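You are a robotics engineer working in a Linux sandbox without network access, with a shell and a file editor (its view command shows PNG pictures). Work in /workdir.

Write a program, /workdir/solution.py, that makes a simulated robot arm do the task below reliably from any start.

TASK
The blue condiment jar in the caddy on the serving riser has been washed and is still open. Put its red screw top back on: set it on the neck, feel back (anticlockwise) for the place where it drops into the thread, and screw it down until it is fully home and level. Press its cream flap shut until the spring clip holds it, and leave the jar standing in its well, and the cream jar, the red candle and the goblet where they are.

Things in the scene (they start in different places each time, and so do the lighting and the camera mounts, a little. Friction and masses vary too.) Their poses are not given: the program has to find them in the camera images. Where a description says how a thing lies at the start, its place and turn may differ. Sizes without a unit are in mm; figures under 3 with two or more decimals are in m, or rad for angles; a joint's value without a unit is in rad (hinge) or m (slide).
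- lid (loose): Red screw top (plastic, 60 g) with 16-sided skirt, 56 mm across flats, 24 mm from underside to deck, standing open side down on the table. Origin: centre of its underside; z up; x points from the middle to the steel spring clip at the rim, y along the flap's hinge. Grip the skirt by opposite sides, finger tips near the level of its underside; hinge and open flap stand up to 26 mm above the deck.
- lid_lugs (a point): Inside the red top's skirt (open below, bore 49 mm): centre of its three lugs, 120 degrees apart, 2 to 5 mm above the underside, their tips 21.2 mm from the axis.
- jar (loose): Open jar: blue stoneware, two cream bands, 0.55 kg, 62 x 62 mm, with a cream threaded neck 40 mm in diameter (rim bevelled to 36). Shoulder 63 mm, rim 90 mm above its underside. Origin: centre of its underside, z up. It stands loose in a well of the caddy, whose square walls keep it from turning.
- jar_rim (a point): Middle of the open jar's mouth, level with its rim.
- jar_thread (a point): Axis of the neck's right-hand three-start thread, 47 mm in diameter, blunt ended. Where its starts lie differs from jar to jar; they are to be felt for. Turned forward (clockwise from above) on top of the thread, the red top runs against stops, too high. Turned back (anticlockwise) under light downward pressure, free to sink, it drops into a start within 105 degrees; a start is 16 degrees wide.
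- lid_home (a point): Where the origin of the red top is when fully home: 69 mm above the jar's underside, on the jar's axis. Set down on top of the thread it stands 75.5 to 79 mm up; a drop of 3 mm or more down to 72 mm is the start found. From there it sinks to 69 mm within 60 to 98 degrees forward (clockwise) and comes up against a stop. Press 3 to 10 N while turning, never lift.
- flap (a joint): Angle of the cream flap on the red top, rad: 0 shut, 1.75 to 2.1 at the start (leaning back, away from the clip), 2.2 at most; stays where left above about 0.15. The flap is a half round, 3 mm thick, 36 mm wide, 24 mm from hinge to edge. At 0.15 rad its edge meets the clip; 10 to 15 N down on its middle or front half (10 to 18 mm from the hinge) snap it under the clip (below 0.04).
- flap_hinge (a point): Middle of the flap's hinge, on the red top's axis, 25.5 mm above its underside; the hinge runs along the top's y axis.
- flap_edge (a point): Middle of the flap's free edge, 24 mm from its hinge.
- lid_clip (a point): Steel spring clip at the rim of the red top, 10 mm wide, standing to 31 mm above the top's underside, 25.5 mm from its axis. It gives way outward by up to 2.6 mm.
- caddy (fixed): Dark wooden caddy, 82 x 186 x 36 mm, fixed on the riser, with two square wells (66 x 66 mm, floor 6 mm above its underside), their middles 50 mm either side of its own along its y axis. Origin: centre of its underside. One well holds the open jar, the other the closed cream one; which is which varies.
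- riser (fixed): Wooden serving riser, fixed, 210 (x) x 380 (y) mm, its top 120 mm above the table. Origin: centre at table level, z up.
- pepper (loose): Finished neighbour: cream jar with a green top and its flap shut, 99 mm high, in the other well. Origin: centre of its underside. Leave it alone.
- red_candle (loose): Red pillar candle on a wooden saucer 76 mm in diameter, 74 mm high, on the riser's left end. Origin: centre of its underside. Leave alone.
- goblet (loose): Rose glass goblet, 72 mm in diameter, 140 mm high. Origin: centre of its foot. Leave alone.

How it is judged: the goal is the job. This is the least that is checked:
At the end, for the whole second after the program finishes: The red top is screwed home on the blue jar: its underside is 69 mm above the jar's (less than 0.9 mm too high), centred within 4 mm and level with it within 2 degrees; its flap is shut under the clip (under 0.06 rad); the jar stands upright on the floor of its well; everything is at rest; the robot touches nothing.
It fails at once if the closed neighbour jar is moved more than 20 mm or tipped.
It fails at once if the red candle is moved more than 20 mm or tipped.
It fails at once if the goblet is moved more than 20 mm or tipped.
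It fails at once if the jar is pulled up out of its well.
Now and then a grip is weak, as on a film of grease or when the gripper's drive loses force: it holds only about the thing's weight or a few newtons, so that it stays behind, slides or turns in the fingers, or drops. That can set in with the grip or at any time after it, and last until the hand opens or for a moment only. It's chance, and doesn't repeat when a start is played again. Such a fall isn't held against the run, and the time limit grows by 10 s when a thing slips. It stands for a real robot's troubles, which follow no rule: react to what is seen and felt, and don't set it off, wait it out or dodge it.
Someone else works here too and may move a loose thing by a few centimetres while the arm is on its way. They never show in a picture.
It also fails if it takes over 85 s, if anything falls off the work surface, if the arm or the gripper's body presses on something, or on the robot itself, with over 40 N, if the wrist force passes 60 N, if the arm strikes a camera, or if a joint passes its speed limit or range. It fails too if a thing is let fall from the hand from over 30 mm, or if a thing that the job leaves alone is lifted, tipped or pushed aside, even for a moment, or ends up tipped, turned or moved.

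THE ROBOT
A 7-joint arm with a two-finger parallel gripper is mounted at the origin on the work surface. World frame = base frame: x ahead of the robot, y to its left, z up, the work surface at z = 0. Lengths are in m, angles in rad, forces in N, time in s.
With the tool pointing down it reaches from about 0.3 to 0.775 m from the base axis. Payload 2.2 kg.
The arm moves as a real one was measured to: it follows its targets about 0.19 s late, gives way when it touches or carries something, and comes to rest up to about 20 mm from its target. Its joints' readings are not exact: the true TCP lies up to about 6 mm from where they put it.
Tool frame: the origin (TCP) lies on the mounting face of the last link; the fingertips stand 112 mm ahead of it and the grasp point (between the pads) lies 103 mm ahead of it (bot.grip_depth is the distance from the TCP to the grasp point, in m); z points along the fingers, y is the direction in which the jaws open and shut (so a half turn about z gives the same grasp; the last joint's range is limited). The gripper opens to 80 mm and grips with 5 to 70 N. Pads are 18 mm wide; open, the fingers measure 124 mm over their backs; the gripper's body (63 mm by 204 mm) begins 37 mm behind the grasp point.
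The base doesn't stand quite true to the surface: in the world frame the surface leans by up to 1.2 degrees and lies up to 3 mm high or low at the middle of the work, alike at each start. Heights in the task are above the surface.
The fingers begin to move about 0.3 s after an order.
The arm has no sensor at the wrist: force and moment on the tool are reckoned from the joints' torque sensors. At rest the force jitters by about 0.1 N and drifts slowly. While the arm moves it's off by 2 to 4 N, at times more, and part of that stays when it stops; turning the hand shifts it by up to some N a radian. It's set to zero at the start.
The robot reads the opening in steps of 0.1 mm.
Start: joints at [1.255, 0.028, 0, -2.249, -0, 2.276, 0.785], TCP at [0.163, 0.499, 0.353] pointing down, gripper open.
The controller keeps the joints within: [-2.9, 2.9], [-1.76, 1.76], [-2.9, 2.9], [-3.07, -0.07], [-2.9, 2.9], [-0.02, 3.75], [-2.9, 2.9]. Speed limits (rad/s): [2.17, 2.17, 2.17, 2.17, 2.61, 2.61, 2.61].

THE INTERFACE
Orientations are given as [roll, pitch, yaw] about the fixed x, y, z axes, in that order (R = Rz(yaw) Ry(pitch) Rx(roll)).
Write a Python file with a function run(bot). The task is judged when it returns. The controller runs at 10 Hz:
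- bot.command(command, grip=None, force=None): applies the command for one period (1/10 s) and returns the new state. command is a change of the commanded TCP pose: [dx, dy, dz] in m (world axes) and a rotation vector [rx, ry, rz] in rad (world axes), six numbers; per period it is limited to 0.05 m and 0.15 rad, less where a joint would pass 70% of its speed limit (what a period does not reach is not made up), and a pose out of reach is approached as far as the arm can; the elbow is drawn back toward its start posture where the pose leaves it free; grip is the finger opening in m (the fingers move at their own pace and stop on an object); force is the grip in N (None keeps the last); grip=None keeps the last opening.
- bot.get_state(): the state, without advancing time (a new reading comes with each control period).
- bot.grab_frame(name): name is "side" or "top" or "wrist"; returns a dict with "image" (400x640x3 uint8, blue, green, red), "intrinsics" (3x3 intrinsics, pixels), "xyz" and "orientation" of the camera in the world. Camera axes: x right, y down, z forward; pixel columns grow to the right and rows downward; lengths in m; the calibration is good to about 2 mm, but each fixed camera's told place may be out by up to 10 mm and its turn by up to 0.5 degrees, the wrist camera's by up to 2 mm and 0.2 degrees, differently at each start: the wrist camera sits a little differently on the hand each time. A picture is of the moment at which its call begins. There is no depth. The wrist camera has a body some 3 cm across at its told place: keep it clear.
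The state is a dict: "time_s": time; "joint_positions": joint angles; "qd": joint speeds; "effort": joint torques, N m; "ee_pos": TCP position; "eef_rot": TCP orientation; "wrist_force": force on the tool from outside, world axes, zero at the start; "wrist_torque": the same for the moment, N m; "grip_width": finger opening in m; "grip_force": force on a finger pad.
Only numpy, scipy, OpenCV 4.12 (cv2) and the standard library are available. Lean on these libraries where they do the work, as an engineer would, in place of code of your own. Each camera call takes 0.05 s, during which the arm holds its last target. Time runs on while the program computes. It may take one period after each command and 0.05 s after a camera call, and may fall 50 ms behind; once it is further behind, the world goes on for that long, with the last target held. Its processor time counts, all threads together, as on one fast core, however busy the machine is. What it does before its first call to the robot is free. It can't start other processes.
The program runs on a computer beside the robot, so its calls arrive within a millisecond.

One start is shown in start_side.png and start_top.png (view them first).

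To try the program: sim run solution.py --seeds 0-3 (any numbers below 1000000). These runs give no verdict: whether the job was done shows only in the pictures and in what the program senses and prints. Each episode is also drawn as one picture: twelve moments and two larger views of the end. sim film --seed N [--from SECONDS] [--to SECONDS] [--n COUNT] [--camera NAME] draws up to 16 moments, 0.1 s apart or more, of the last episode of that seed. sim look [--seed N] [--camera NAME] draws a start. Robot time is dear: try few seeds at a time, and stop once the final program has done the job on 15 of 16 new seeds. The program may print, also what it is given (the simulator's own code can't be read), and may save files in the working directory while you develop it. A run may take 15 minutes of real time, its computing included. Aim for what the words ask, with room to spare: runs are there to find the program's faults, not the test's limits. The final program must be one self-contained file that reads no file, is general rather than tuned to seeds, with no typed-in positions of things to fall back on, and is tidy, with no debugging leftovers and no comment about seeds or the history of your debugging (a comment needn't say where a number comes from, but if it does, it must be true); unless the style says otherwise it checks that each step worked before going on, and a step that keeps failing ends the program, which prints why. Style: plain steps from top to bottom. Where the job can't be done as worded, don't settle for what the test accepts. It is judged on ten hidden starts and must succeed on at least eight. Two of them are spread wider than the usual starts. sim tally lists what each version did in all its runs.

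View /workdir/start_side.png

View /workdir/start_top.png

```bash
cd /workdir; ls -la; sim --help; nproc; python3 -c "import cv2,scipy,numpy;print(cv2.__version__,scipy.__version__,numpy.__version__)"
```

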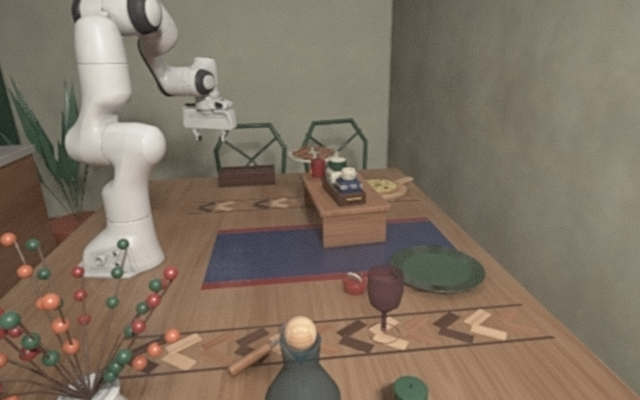

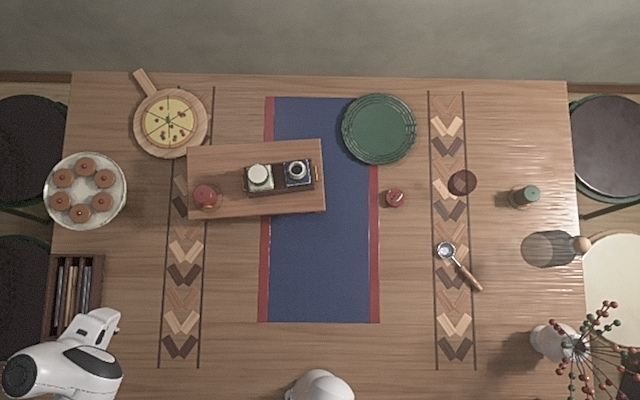

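```text
total 736
drwxr-xr-x  3 agent agent   4096 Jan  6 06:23 .
drwxr-xr-x 23 root  root    4096 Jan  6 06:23 ..
drwxr-xr-x  2 agent agent   4096 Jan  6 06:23 pics
-rw-r--r--  1 agent agent 357734 Jan  1  1970 start_side.png
-rw-r--r--  1 agent agent 380397 Jan  1  1970 start_top.png
usage: sim [-h] {run,look,film,tally} ...

positional arguments:
  {run,look,film,tally}

options:
  -h, --help            show this help message and exit
4
4.12.0 1.16.1 2.3.5
```

```bash
cd /workdir; for c in run look film tally; do sim $c --help; done; ls pics; for s in 0 1 2 3 4 5; do sim look --seed $s --camera top; done; sim look --seed 0 --camera wrist
```

```text
usage: sim run [-h] [--seeds SEEDS] [--film] program

positional arguments:
  program

options:
  -h, --help     show this help message and exit
  --seeds SEEDS
  --film
usage: sim look [-h] [--seed SEED] [--camera CAMERA]

options:
  -h, --help       show this help message and exit
  --seed SEED
  --camera CAMERA
usage: sim film [-h] [--seed SEED] [--from START] [--to STOP] [--n N]
                [--camera CAMERA]

options:
  -h, --help       show this help message and exit
  --seed SEED
  --from START
  --to STOP
  --n N
  --camera CAMERA
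usage: sim tally [-h] [program]

positional arguments:
  program

options:
  -h, --help  show this help message and exit
picture: /workdir/pics/look_1.png
picture: /workdir/pics/look_2.png
picture: /workdir/pics/look_3.png
picture: /workdir/pics/look_4.png
picture: /workdir/pics/look_5.png
picture: /workdir/pics/look_6.png
picture: /workdir/pics/look_7.png
```

```bash
cd /workdir; python3 -c "
import cv2,numpy as np
im=[cv2.imread(f'pics/look_{i}.png') for i in range(1,8)]
print([i.shape for i in im])
cv2.imwrite('m.png',np.vstack([np.hstack(im[0:2]),np.hstack(im[2:4]),np.hstack(im[4:6])]))
"
```

View /workdir/m.png

View /workdir/pics/look_7.png

```text
[(400, 640, 3), (400, 640, 3), (400, 640, 3), (400, 640, 3), (400, 640, 3), (400, 640, 3), (400, 640, 3)]
```

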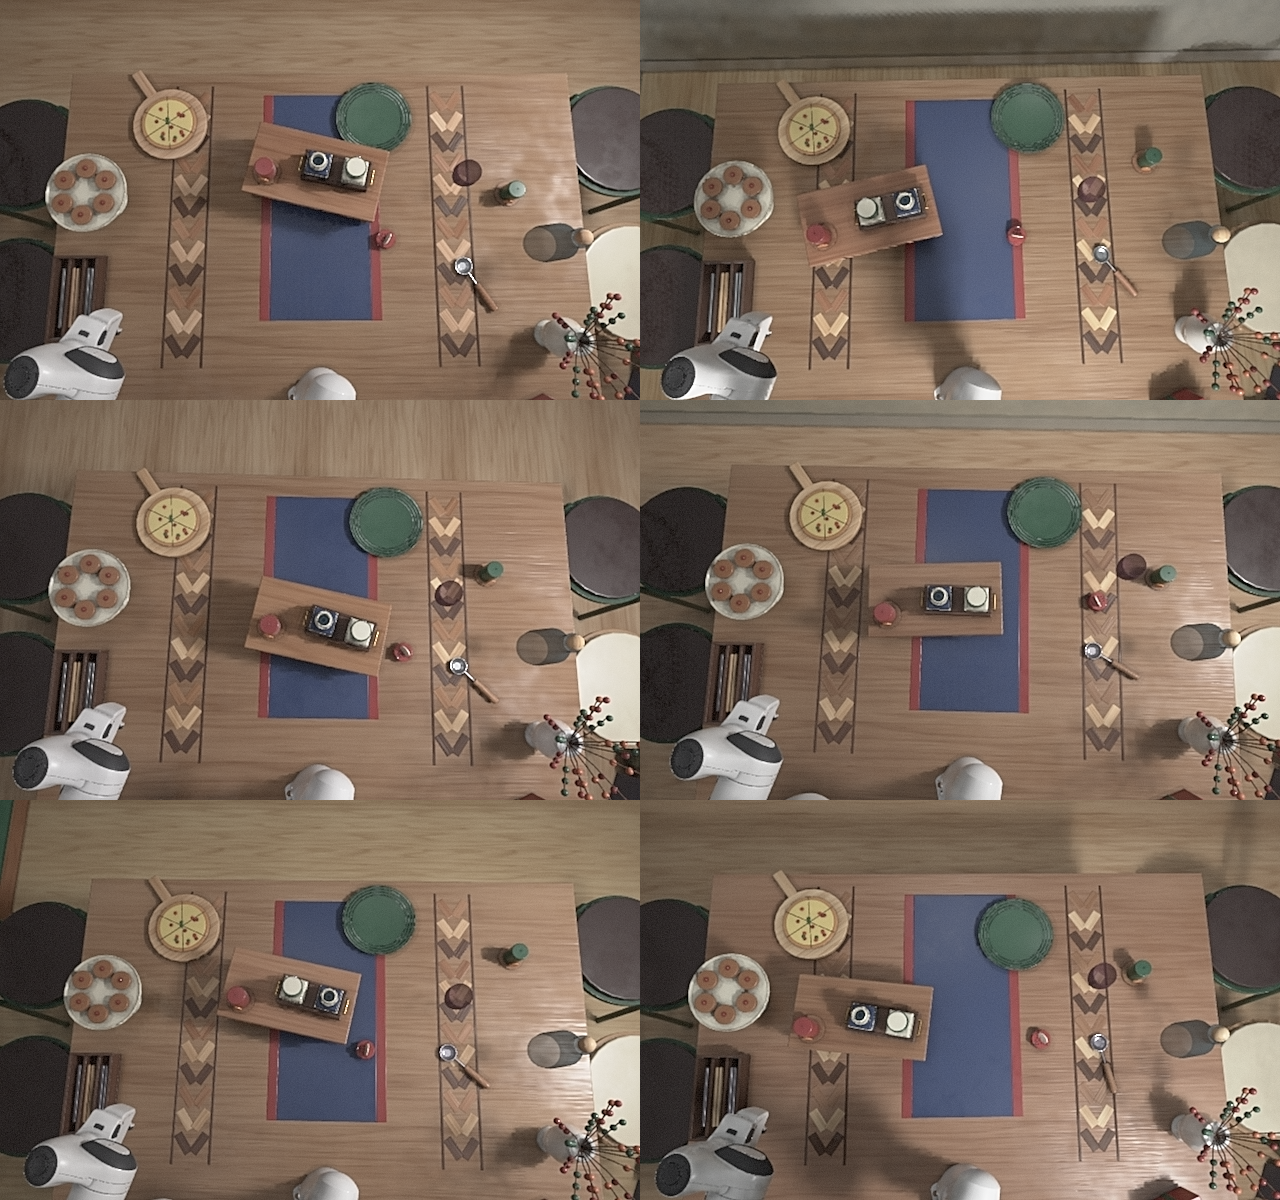

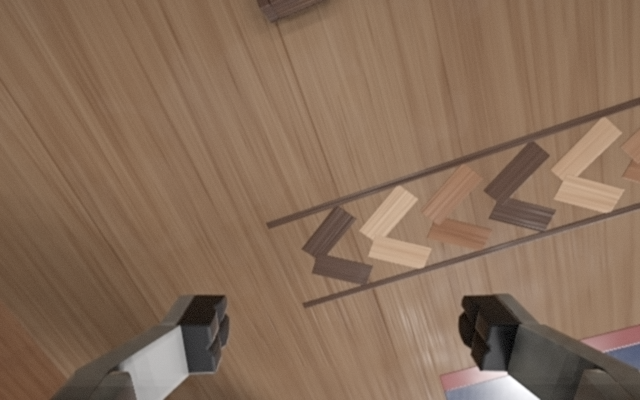

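```bash
cd /workdir; mkdir -p d; cat > e0.py <<'E'
import numpy as np, pickle, cv2, os
from scipy.spatial.transform import Rotation as R
def run(bot):
    s=bot.get_state(); print(s, bot.grip_depth)
    print([a for a in dir(bot) if not a.startswith('_')])
    out={}
    for n in ['top','side','wrist']:
        f=bot.grab_frame(n); out[n]=f
        print(n,f['intrinsics'],f['xyz'],f['orientation'])
    Rt=R.from_euler('xyz',s['eef_rot']); Rc=R.from_euler('xyz',f['orientation'])
    print(Rt.inv().apply(np.array(f['xyz'])-s['ee_pos']), (Rt.inv()*Rc).as_matrix())
    pickle.dump(out,open('d/e0.pkl','wb'))
E
sim run e0.py --seeds 0
for s in $(seq 6 29); do sim look --seed $s --camera top >/dev/null; done; ls pics
python3 -c "
import cv2,numpy as np
im=[cv2.imread(f'pics/look_{i}.png')[60:330,170:570] for i in range(8,32)]
cv2.imwrite('m.png',np.vstack([np.hstack(im[i:i+4]) for i in range(0,24,4)]))
"
```

View /workdir/m.png

```text
seed 0: ran (1.45 s)
  peaks (forces smoothed over 0.04 s; joint_speed as a share of its limit): {'wrist_N': 0.06, 'joint_speed': 0.0}
  printed:
    {'time_s': 0.0, 'joint_positions': array([ 1.25489241e+00,  3.19686553e-02,  1.14589395e-04, -2.24855861e+00,
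           -2.28752379e-07,  2.27625627e+00,  7.85414340e-01]), 'qd': array([-0.00141623, -0.00095588, -0.00108077,  0.00038095,  0.00076255,
            0.00201773,  0.00014124]), 'effort': array([-3.83161152e-01, -2.99254664e+01, -3.20347278e-01,  2.12265013e+01,
            4.73289815e-01,  2.39712570e+00,  3.62706497e-03]), 'ee_pos': array([0.16309061, 0.49917086, 0.35118022]), 'eef_rot': array([-3.14158924,  0.004271  ,  1.25498977]), 'wrist_force': array([0., 0., 0.]), 'wrist_torque': array([-0.00142449, -0.00092141, -0.00214265]), 'grip_force': 0.0, 'grip_width': 0.0805} 0.1034
    ['IKError', 'command', 'get_state', 'grab_frame', 'grip_depth']
    top [[420.50624718   0.         324.00011129]
     [  0.         420.50624718 204.99664755]
     [  0.           0.           1.        ]] [ 0.34672134 -0.01603688  1.27503951] [-2.98471727  0.00541879 -1.58096792]
    side [[415.67536725   0.         319.07003754]
     [  0.         415.67536725 196.42551281]
     [  0.           0.           1.        ]] [ 0.42774808 -1.08454636  0.51913151] [-1.90415823  0.00511245 -0.0923547 ]
    wrist [[315.95774081   0.         318.59336371]
     [  0.         315.95774081 202.89114544]
     [  0.           0.           1.        ]] [0.17822991 0.56956673 0.33044592] [ 2.80693741e+00 -1.08369392e-04 -3.15946051e-01]
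    [ 0.07170444 -0.0074731   0.02042826] [[-1.39959228e-04 -9.45917747e-01 -3.24406529e-01]
     [ 9.99999984e-01 -1.68459947e-04  5.97707710e-05]
     [-1.11187740e-04 -3.24406516e-01  9.45917756e-01]]
1 run
look_1.png
look_10.png
look_11.png
look_12.png
look_13.png
look_14.png
look_15.png
look_16.png
look_17.png
look_18.png
look_19.png
look_2.png
look_20.png
look_21.png
look_22.png
look_23.png
look_24.png
look_25.png
look_26.png
look_27.png
look_28.png
look_29.png
look_3.png
look_30.png
look_31.png
look_4.png
look_5.png
look_6.png
look_7.png
look_8.png
look_9.png
```

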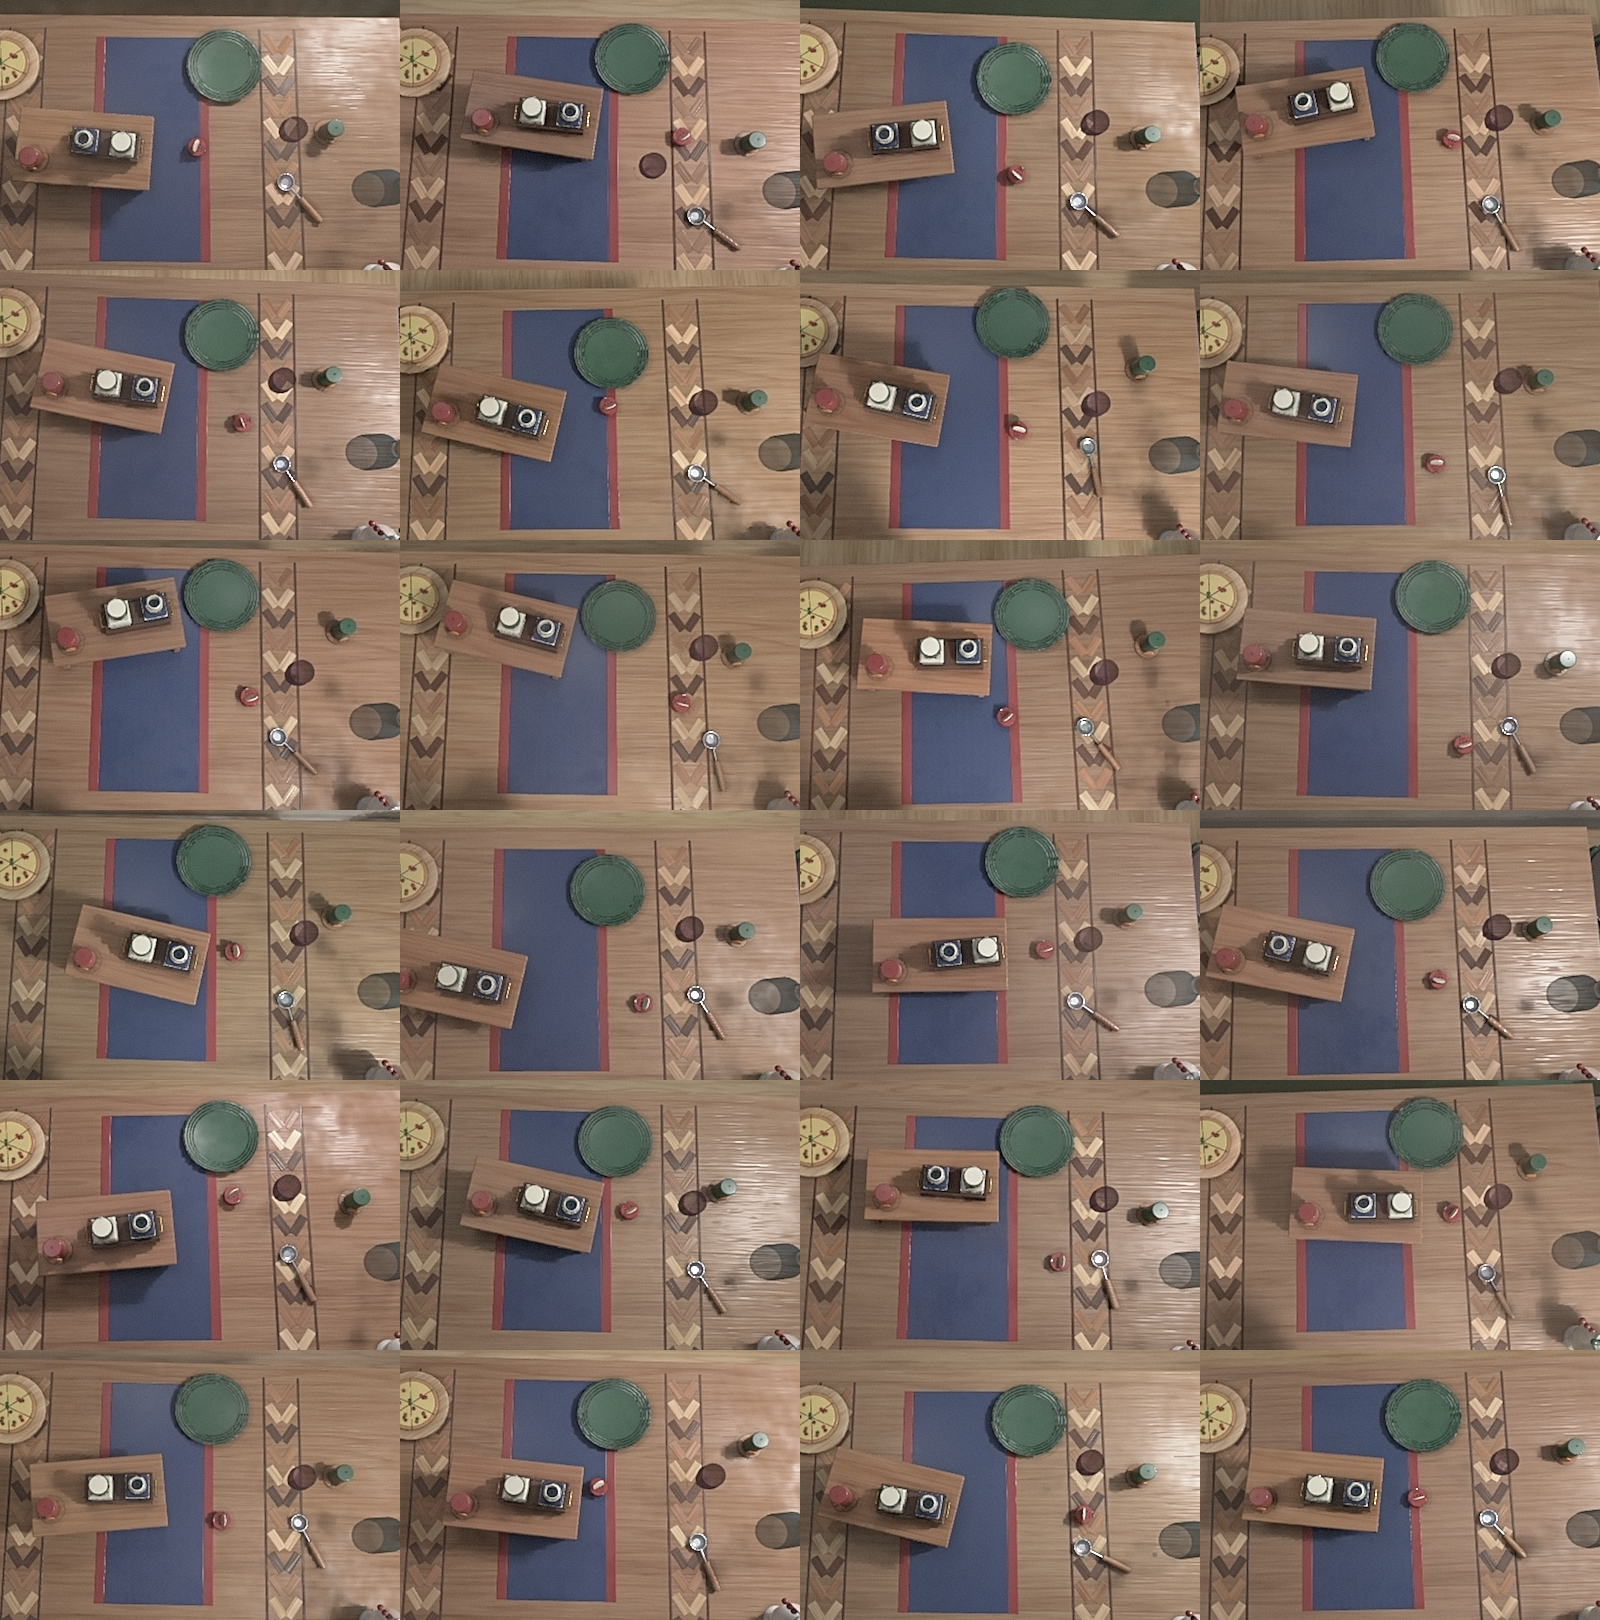

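```bash
cd /workdir; mkdir -p looks; python3 -c "
import cv2,numpy as np,shutil
idx=list(range(1,7))+list(range(8,32))
for s,i in enumerate(idx): shutil.copy(f'pics/look_{i}.png',f'looks/top{s}.png')
im=[cv2.resize(cv2.imread(f'looks/top{i}.png')[110:270,170:550],None,fx=4,fy=4,interpolation=cv2.INTER_CUBIC) for i in (27,7)]
cv2.imwrite('m.png',np.vstack(im))
"; sim look --seed 27 --camera side
```

View /workdir/m.png

```text
picture: /workdir/pics/look_32.png
```

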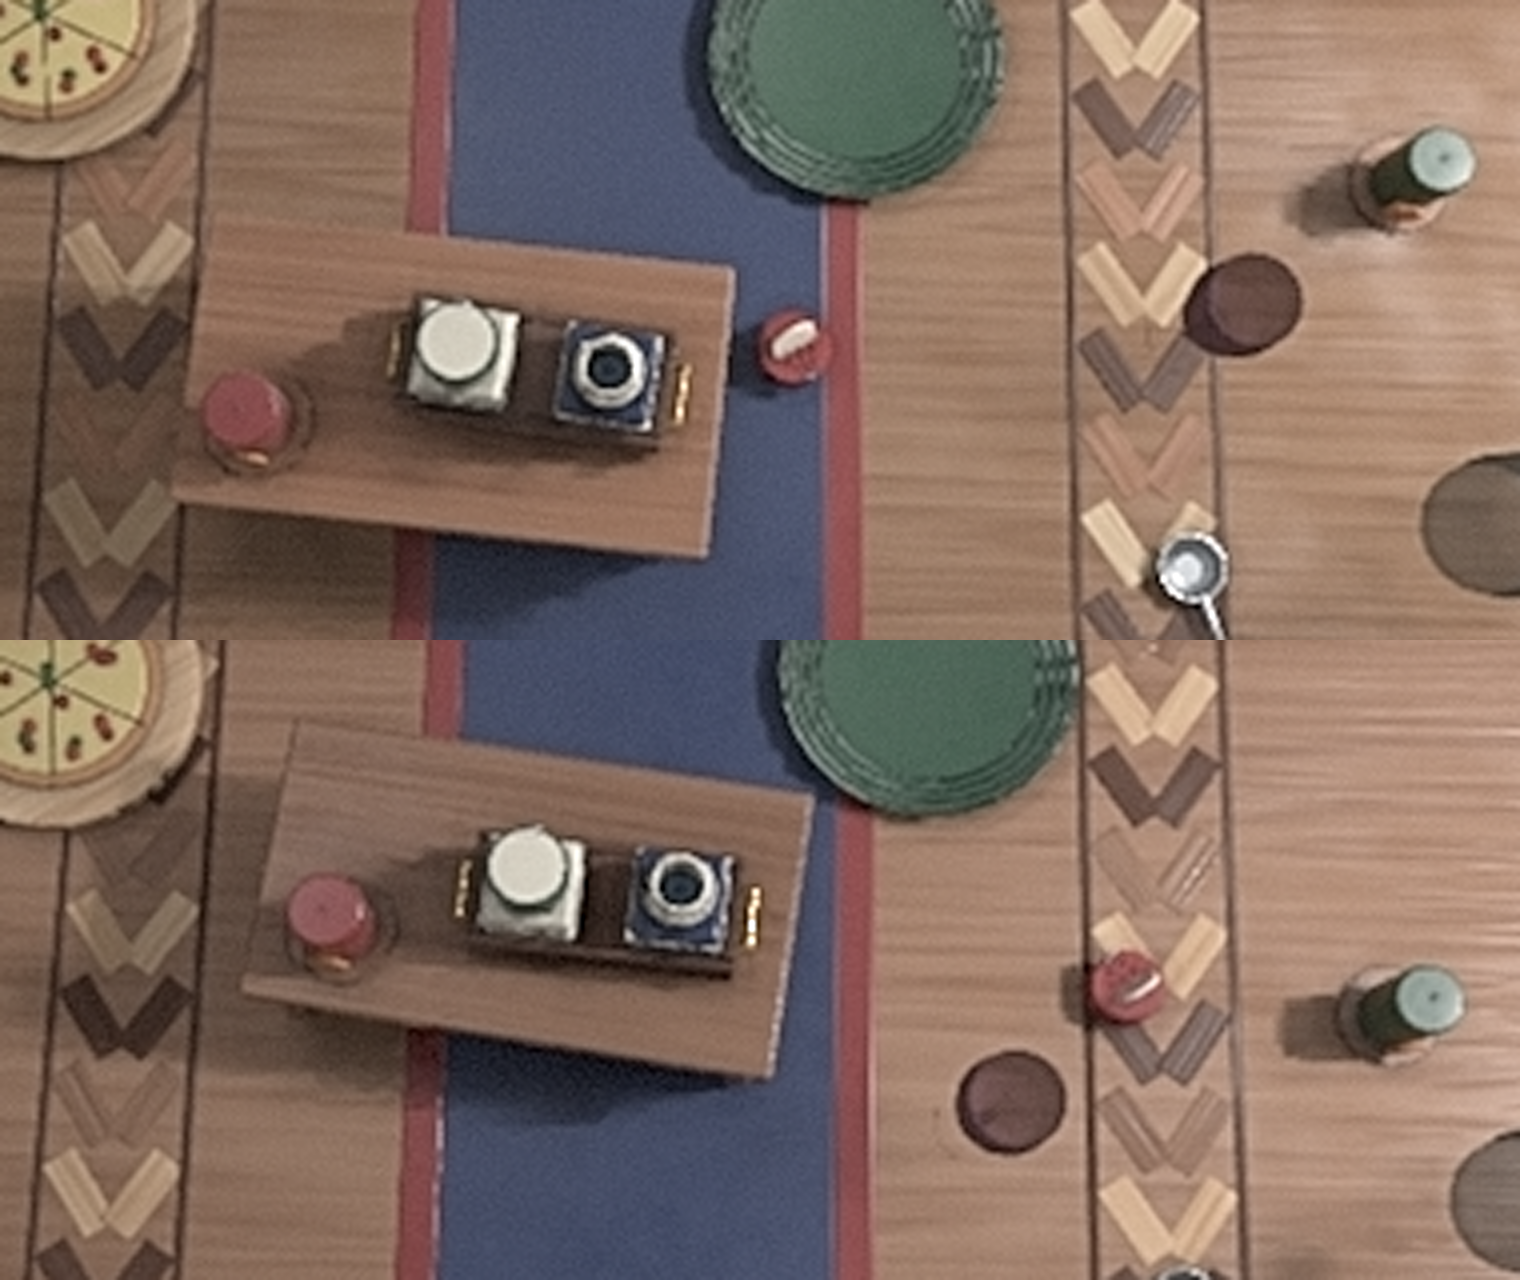

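```bash
cd /workdir; cat > t1.py <<'E'
import numpy as np, cv2, pickle
from scipy.spatial.transform import Rotation as R
f0=pickle.load(open('d/e0.pkl','rb'))['top']
def project(f,P):
    pc=(np.asarray(P)-f['xyz'])@R.from_euler('xyz',f['orientation']).as_matrix()
    uv=pc@np.asarray(f['intrinsics']).T
    return uv[...,:2]/uv[...,2:]
def plan(f,z,res=0.002):
    xs=np.arange(0.2,0.9,res); ys=np.arange(-0.6,0.5,res)
    X,Y=np.meshgrid(xs,ys,indexing='ij')
    uv=project(f,np.dstack([X,Y,np.full_like(X,z)])).astype(np.float32)
    return cv2.remap(f['image'],uv[...,0],uv[...,1],cv2.INTER_LINEAR)
rows=[]
for s in (27,7,1,5):
    f=dict(f0,image=cv2.imread(f'looks/top{s}.png'))
    im=plan(f,0.02).astype(np.float32)+4
    b,g,r=cv2.split(cv2.GaussianBlur(im,(0,0),1.))
    red=np.log(r/g); bl=np.log(b/g)
    sh=lambda a,lo,hi: cv2.cvtColor(np.clip((a-lo)/(hi-lo)*255,0,255).astype(np.uint8),cv2.COLOR_GRAY2BGR)
    rows.append(np.hstack([im.clip(0,255).astype(np.uint8),sh(red,0,1),sh(red+1.5*bl,-.3,.7)])[::-1])
cv2.imwrite('m.png',np.vstack(rows))
E
python3 t1.py
```

View /workdir/m.png

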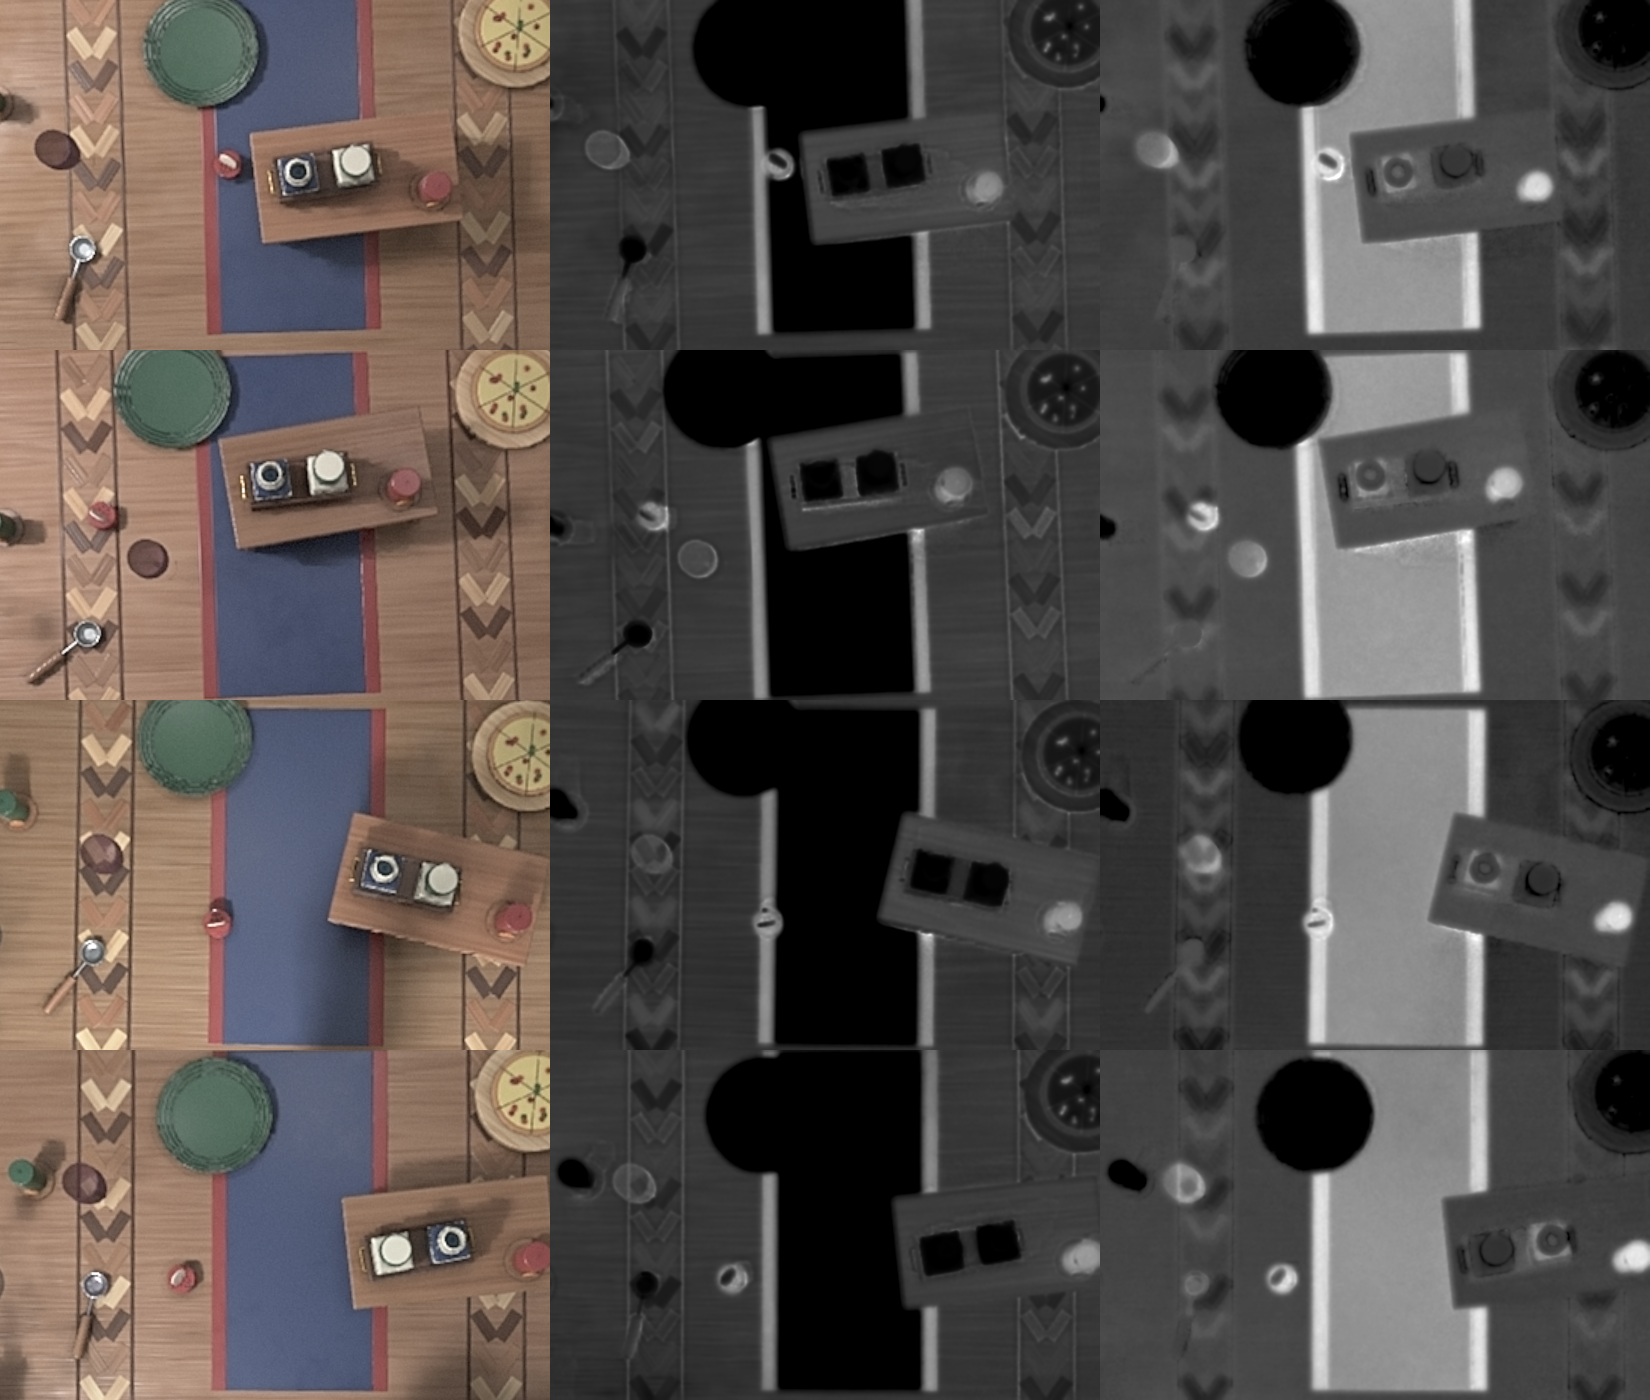

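```bash
cd /workdir; cat > vis.py <<'E'
import numpy as np, cv2
from scipy import ndimage, optimize
from scipy.spatial.transform import Rotation

def cam_rot(frame):
    return Rotation.from_euler("xyz", frame["orientation"]).as_matrix()

def project(frame, points):
    uv = (np.asarray(points) - frame["xyz"]) @ cam_rot(frame) @ np.asarray(frame["intrinsics"]).T
    return uv[..., :2] / uv[..., 2:]

class Plan:
    def __init__(self, frame, z, centre, half, res):
        self.res = res
        xs, ys = (c + np.arange(-h, h, res) for c, h in zip(centre, np.broadcast_to(half, 2)))
        self.xy = np.dstack(np.meshgrid(xs, ys, indexing="ij"))
        uv = project(frame, np.dstack([self.xy, np.full(self.xy.shape[:2], z)])).astype(np.float32)
        self.bgr = cv2.remap(frame["image"], uv, None, cv2.INTER_LINEAR, borderMode=cv2.BORDER_REPLICATE)
        b, g, r = cv2.split(np.log(cv2.GaussianBlur(self.bgr.astype(np.float32), (0, 0), 0.8) + 4))
        self.light, self.red, self.blue = g, r - g, b - g
    def ring(self, image, r0, r1):
        n = int(r1 / self.res) + 1
        d = np.hypot(*np.mgrid[-n:n + 1, -n:n + 1]) * self.res
        k = ((d >= r0) & (d <= r1)).astype(np.float32)
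        return cv2.filter2D(image.astype(np.float32), -1, k / k.sum())
    def dist(self, p):
        return np.linalg.norm(self.xy - p[:2], axis=2)
    def peak(self, score, allowed=True):
        score = np.where(allowed, score, -np.inf)
        i = np.unravel_index(np.argmax(score), score.shape)
        return self.xy[i].copy(), float(score[i])
W=((0.52,0.0),(0.32,0.58),0.003)
def survey(f):
    p=Plan(f,0.216,*W)
    ring=p.ring(p.light,.016,.022)
    sc=np.minimum(ring-p.ring(p.light,0,.011), ring-p.ring(p.light,.027,.032))
    blue=p.ring(p.blue-p.red,.026,.033)
    jar,sj=p.peak(sc,blue>0)
    sc=p.ring(p.light-2*np.abs(p.red),0,.022)-p.ring(p.light,.026,.05)*.3
    pep,sp=p.peak(sc,abs(p.dist(jar)-.1)<.012)
    mid=(jar+pep)/2; ax=(jar-pep)/np.linalg.norm(jar-pep); ax*=np.sign(ax[1])
    p=Plan(f,0.194,*W)
    can,s_c=p.peak(p.ring(np.minimum(p.red,.6),0,.024),(p.dist(mid)<.26)&((p.xy-mid)@ax>.1))
    p=Plan(f,0.024,*W)
    red=np.clip((p.red-.4)/.2,0,1)
    can0=f['xyz'][:2]+(can-f['xyz'][:2])*(f['xyz'][2]-.024)/(f['xyz'][2]-.18)
    sc=p.ring(red,.014,.027)-p.ring(red,.033,.045)
    lid,sl=p.peak(sc,p.dist(can0)>.06)
    _,sl2=p.peak(sc,(p.dist(can0)>.06)&(p.dist(lid)>.05))
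    p=Plan(f,0.11,*W)
    rose=np.clip(np.minimum(p.red+1.5*p.blue,p.red-.1),-.1,.25)
    sc=p.ring(rose,0,.033)-p.ring(rose,.042,.055)+.1*(p.ring(p.light,.042,.055)-p.ring(p.light,0,.033)).clip(-1,.5)
    up=lambda q,z0:f['xyz'][:2]+(q-f['xyz'][:2])*(f['xyz'][2]-.11)/(f['xyz'][2]-z0)
    ok=(p.dist(up(can,.18))>.06)&(p.dist(up(lid,.024))>.04)
    gob,sg=p.peak(sc,ok)
    _,sg2=p.peak(sc,ok&(p.dist(gob)>.06))
    return dict(jar=(jar,.216,sj),pep=(pep,.216,sp),can=(can,.194,s_c),lid=(lid,.024,sl,sl2),gob=(gob,.11,sg,sg2)),mid,ax
E
cat > t2.py <<'E'
from vis import *
import pickle,time
f0=pickle.load(open('d/e0.pkl','rb'))['top']
ims=[];rs=[]
for s in range(30):
    f=dict(f0,image=cv2.imread(f'looks/top{s}.png'))
    t=time.process_time();o,mid,ax=survey(f);t=time.process_time()-t
    print(s,'%.2f'%t,' '.join(f"{k} {np.round(v[0],3)} {np.round(v[2:],2)}" for k,v in o.items()))
    im=f['image'].copy()
    for (k,v),c in zip(o.items(),[(255,0,0),(255,255,0),(0,255,255),(0,255,0),(255,0,255)]):
        cv2.circle(im,tuple(project(f,[*v[0],v[1]]).astype(int)),14,c,1)
    ims.append(im[80:300,170:520])
    g=np.mgrid[-.2:.2:.002,-.22:.32:.002]
    P=mid+g[0][...,None]*np.array([ax[1],-ax[0]])+g[1][...,None]*ax
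    uv=project(f,np.dstack([P,np.full(P.shape[:2],.12)])).astype(np.float32)
    r=cv2.remap(f['image'],uv,None,1); 
    cv2.rectangle(r,(int((.22-.14)/.002),int((.2-.125)/.002)),(int((.22+.24)/.002),int((.2+.085)/.002)),(0,255,0))
    rs.append(r)
cv2.imwrite('m.png',np.vstack([np.hstack(ims[i:i+5]) for i in range(0,30,5)]))
cv2.imwrite('m2.png',np.vstack([np.hstack(rs[i:i+6]) for i in range(0,30,6)]))
E
python3 t2.py
```

View /workdir/m.png

View /workdir/m2.png

```text
0 0.21 jar [0.626 0.002] [0.43] pep [ 0.614 -0.094] [3.99] can [0.62  0.146] [0.5] lid [0.839 0.152] [0.39 0.36] gob [ 0.434 -0.169] [0.26 0.26]
1 0.18 jar [0.527 0.14 ] [0.85] pep [0.512 0.239] [3.8] can [0.446 0.368] [0.55] lid [ 0.446 -0.166] [0.37 0.32] gob [ 0.569 -0.37 ] [0.2  0.18]
2 0.19 jar [ 0.476 -0.01 ] [0.82] pep [ 0.449 -0.103] [3.99] can [0.467 0.134] [0.54] lid [ 0.242 -0.139] [0.31 0.31] gob [ 0.398 -0.223] [0.26 0.19]
3 0.19 jar [0.539 0.053] [0.84] pep [ 0.536 -0.043] [3.96] can [0.497 0.197] [0.51] lid [ 0.551 -0.406] [0.41 0.25] gob [ 0.632 -0.481] [0.25 0.18]
4 0.20 jar [ 0.533 -0.025] [0.57] pep [0.566 0.071] [3.89] can [0.542 0.218] [0.51] lid [0.452 0.155] [0.23 0.23] gob [ 0.407 -0.139] [0.19 0.19]
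5 0.19 jar [0.491 0.254] [0.98] pep [0.476 0.158] [4.02] can [0.464 0.401] [0.57] lid [ 0.443 -0.238] [0.31 0.29] gob [ 0.611 -0.4  ] [0.26 0.17]
6 0.19 jar [ 0.518 -0.1  ] [0.14] pep [ 0.593 -0.181] [3.13] can [ 0.35  -0.145] [0.39] lid [0.512 0.362] [0.36 0.25] gob [ 0.524 -0.136] [0.22 0.18]
7 0.19 jar [ 0.599 -0.055] [0.64] pep [0.617 0.044] [3.94] can [0.584 0.173] [0.46] lid [ 0.563 -0.388] [0.47 0.31] gob [ 0.47 -0.28] [0.24 0.18]
8 0.21 jar [0.545 0.164] [0.71] pep [0.554 0.071] [4.01] can [0.473 0.302] [0.5] lid [ 0.455 -0.19 ] [0.33 0.27] gob [ 0.59  -0.406] [0.26 0.18]
9 0.19 jar [0.629 0.119] [0.8] pep [0.656 0.026] [3.96] can [0.572 0.242] [0.51] lid [ 0.563 -0.301] [0.44 0.31] gob [ 0.602 -0.418] [0.28 0.17]
10 0.19 jar [ 0.824 -0.007] [0.06] pep [ 0.839 -0.109] [3.08] can [0.839 0.134] [0.39] lid [ 0.518 -0.271] [0.28 0.22] gob [0.629 0.278] [0.26 0.24]
11 0.19 jar [0.506 0.059] [0.78] pep [0.539 0.152] [3.92] can [0.527 0.278] [0.51] lid [ 0.569 -0.175] [0.43 0.31] gob [ 0.557 -0.427] [0.28 0.18]
12 0.20 jar [0.551 0.083] [0.91] pep [0.578 0.182] [3.97] can [0.566 0.326] [0.56] lid [ 0.476 -0.175] [0.36 0.31] gob [ 0.557 -0.406] [0.29 0.18]
13 0.19 jar [0.536 0.071] [0.78] pep [0.56 0.17] [3.92] can [0.536 0.299] [0.51] lid [0.257 0.137] [0.25 0.23] gob [ 0.392 -0.232] [0.25 0.25]
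14 0.18 jar [ 0.731 -0.013] [0.74] pep [0.722 0.086] [3.99] can [0.653 0.221] [0.57] lid [ 0.506 -0.292] [0.43 0.35] gob [ 0.56  -0.418] [0.28 0.17]
15 0.18 jar [ 0.731 -0.058] [0.08] pep [0.665 0.008] [3.51] can [0.686 0.233] [0.45] lid [ 0.485 -0.385] [0.38 0.17] gob [ 0.635 -0.433] [0.27 0.19]
16 0.19 jar [ 0.608 -0.049] [0.73] pep [0.617 0.05 ] [4.] can [0.581 0.197] [0.57] lid [ 0.449 -0.175] [0.48 0.33] gob [ 0.56  -0.433] [0.27 0.17]
17 0.20 jar [0.614 0.005] [0.61] pep [0.626 0.104] [3.92] can [0.599 0.251] [0.45] lid [0.254 0.158] [0.24 0.19] gob [ 0.365 -0.31 ] [0.24 0.18]
18 0.18 jar [ 0.518 -0.076] [0.84] pep [0.542 0.02 ] [4.02] can [0.515 0.173] [0.51] lid [ 0.554 -0.256] [0.26 0.26] gob [ 0.587 -0.433] [0.27 0.18]
19 0.19 jar [ 0.743 -0.106] [0.04] pep [ 0.818 -0.028] [3.07] can [0.776 0.143] [0.36] lid [0.476 0.461] [0.51 0.2 ] gob [ 0.602 -0.391] [0.25 0.23]
20 0.19 jar [0.524 0.002] [0.83] pep [ 0.533 -0.097] [3.98] can [0.482 0.155] [0.53] lid [ 0.692 -0.139] [0.26 0.25] gob [ 0.545 -0.262] [0.22 0.17]
21 0.19 jar [ 0.764 -0.112] [0.04] pep [ 0.752 -0.223] [3.08] can [0.572 0.014] [0.23] lid [0.539 0.374] [0.43 0.24] gob [ 0.461 -0.241] [0.25 0.22]
22 0.20 jar [0.521 0.02 ] [0.79] pep [0.512 0.122] [3.95] can [0.455 0.239] [0.45] lid [ 0.632 -0.244] [0.33 0.3 ] gob [ 0.632 -0.385] [0.26 0.16]
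23 0.20 jar [ 0.566 -0.055] [0.7] pep [0.596 0.038] [3.97] can [0.581 0.179] [0.47] lid [ 0.587 -0.235] [0.45 0.27] gob [ 0.587 -0.4  ] [0.2 0.2]
24 0.19 jar [0.644 0.035] [0.51] pep [ 0.644 -0.064] [3.98] can [0.599 0.17 ] [0.46] lid [0.533 0.149] [0.29 0.25] gob [ 0.599 -0.43 ] [0.24 0.23]
25 0.19 jar [ 0.569 -0.037] [0.73] pep [ 0.572 -0.133] [3.97] can [0.554 0.11 ] [0.49] lid [ 0.575 -0.304] [0.23 0.22] gob [ 0.608 -0.418] [0.23 0.17]
26 0.19 jar [0.542 0.032] [0.73] pep [0.542 0.131] [3.93] can [0.491 0.272] [0.56] lid [ 0.467 -0.187] [0.31 0.23] gob [ 0.575 -0.427] [0.24 0.17]
27 0.18 jar [ 0.521 -0.007] [0.75] pep [0.542 0.089] [3.92] can [0.497 0.233] [0.52] lid [ 0.548 -0.166] [0.36 0.31] gob [ 0.578 -0.448] [0.24 0.17]
28 0.19 jar [0.494 0.056] [0.74] pep [0.512 0.152] [3.94] can [0.518 0.287] [0.54] lid [ 0.479 -0.394] [0.37 0.24] gob [ 0.617 -0.394] [0.25 0.19]
29 0.18 jar [ 0.524 -0.016] [0.78] pep [0.539 0.083] [3.98] can [0.512 0.23 ] [0.45] lid [ 0.53  -0.199] [0.52 0.27] gob [ 0.62  -0.433] [0.24 0.19]
```

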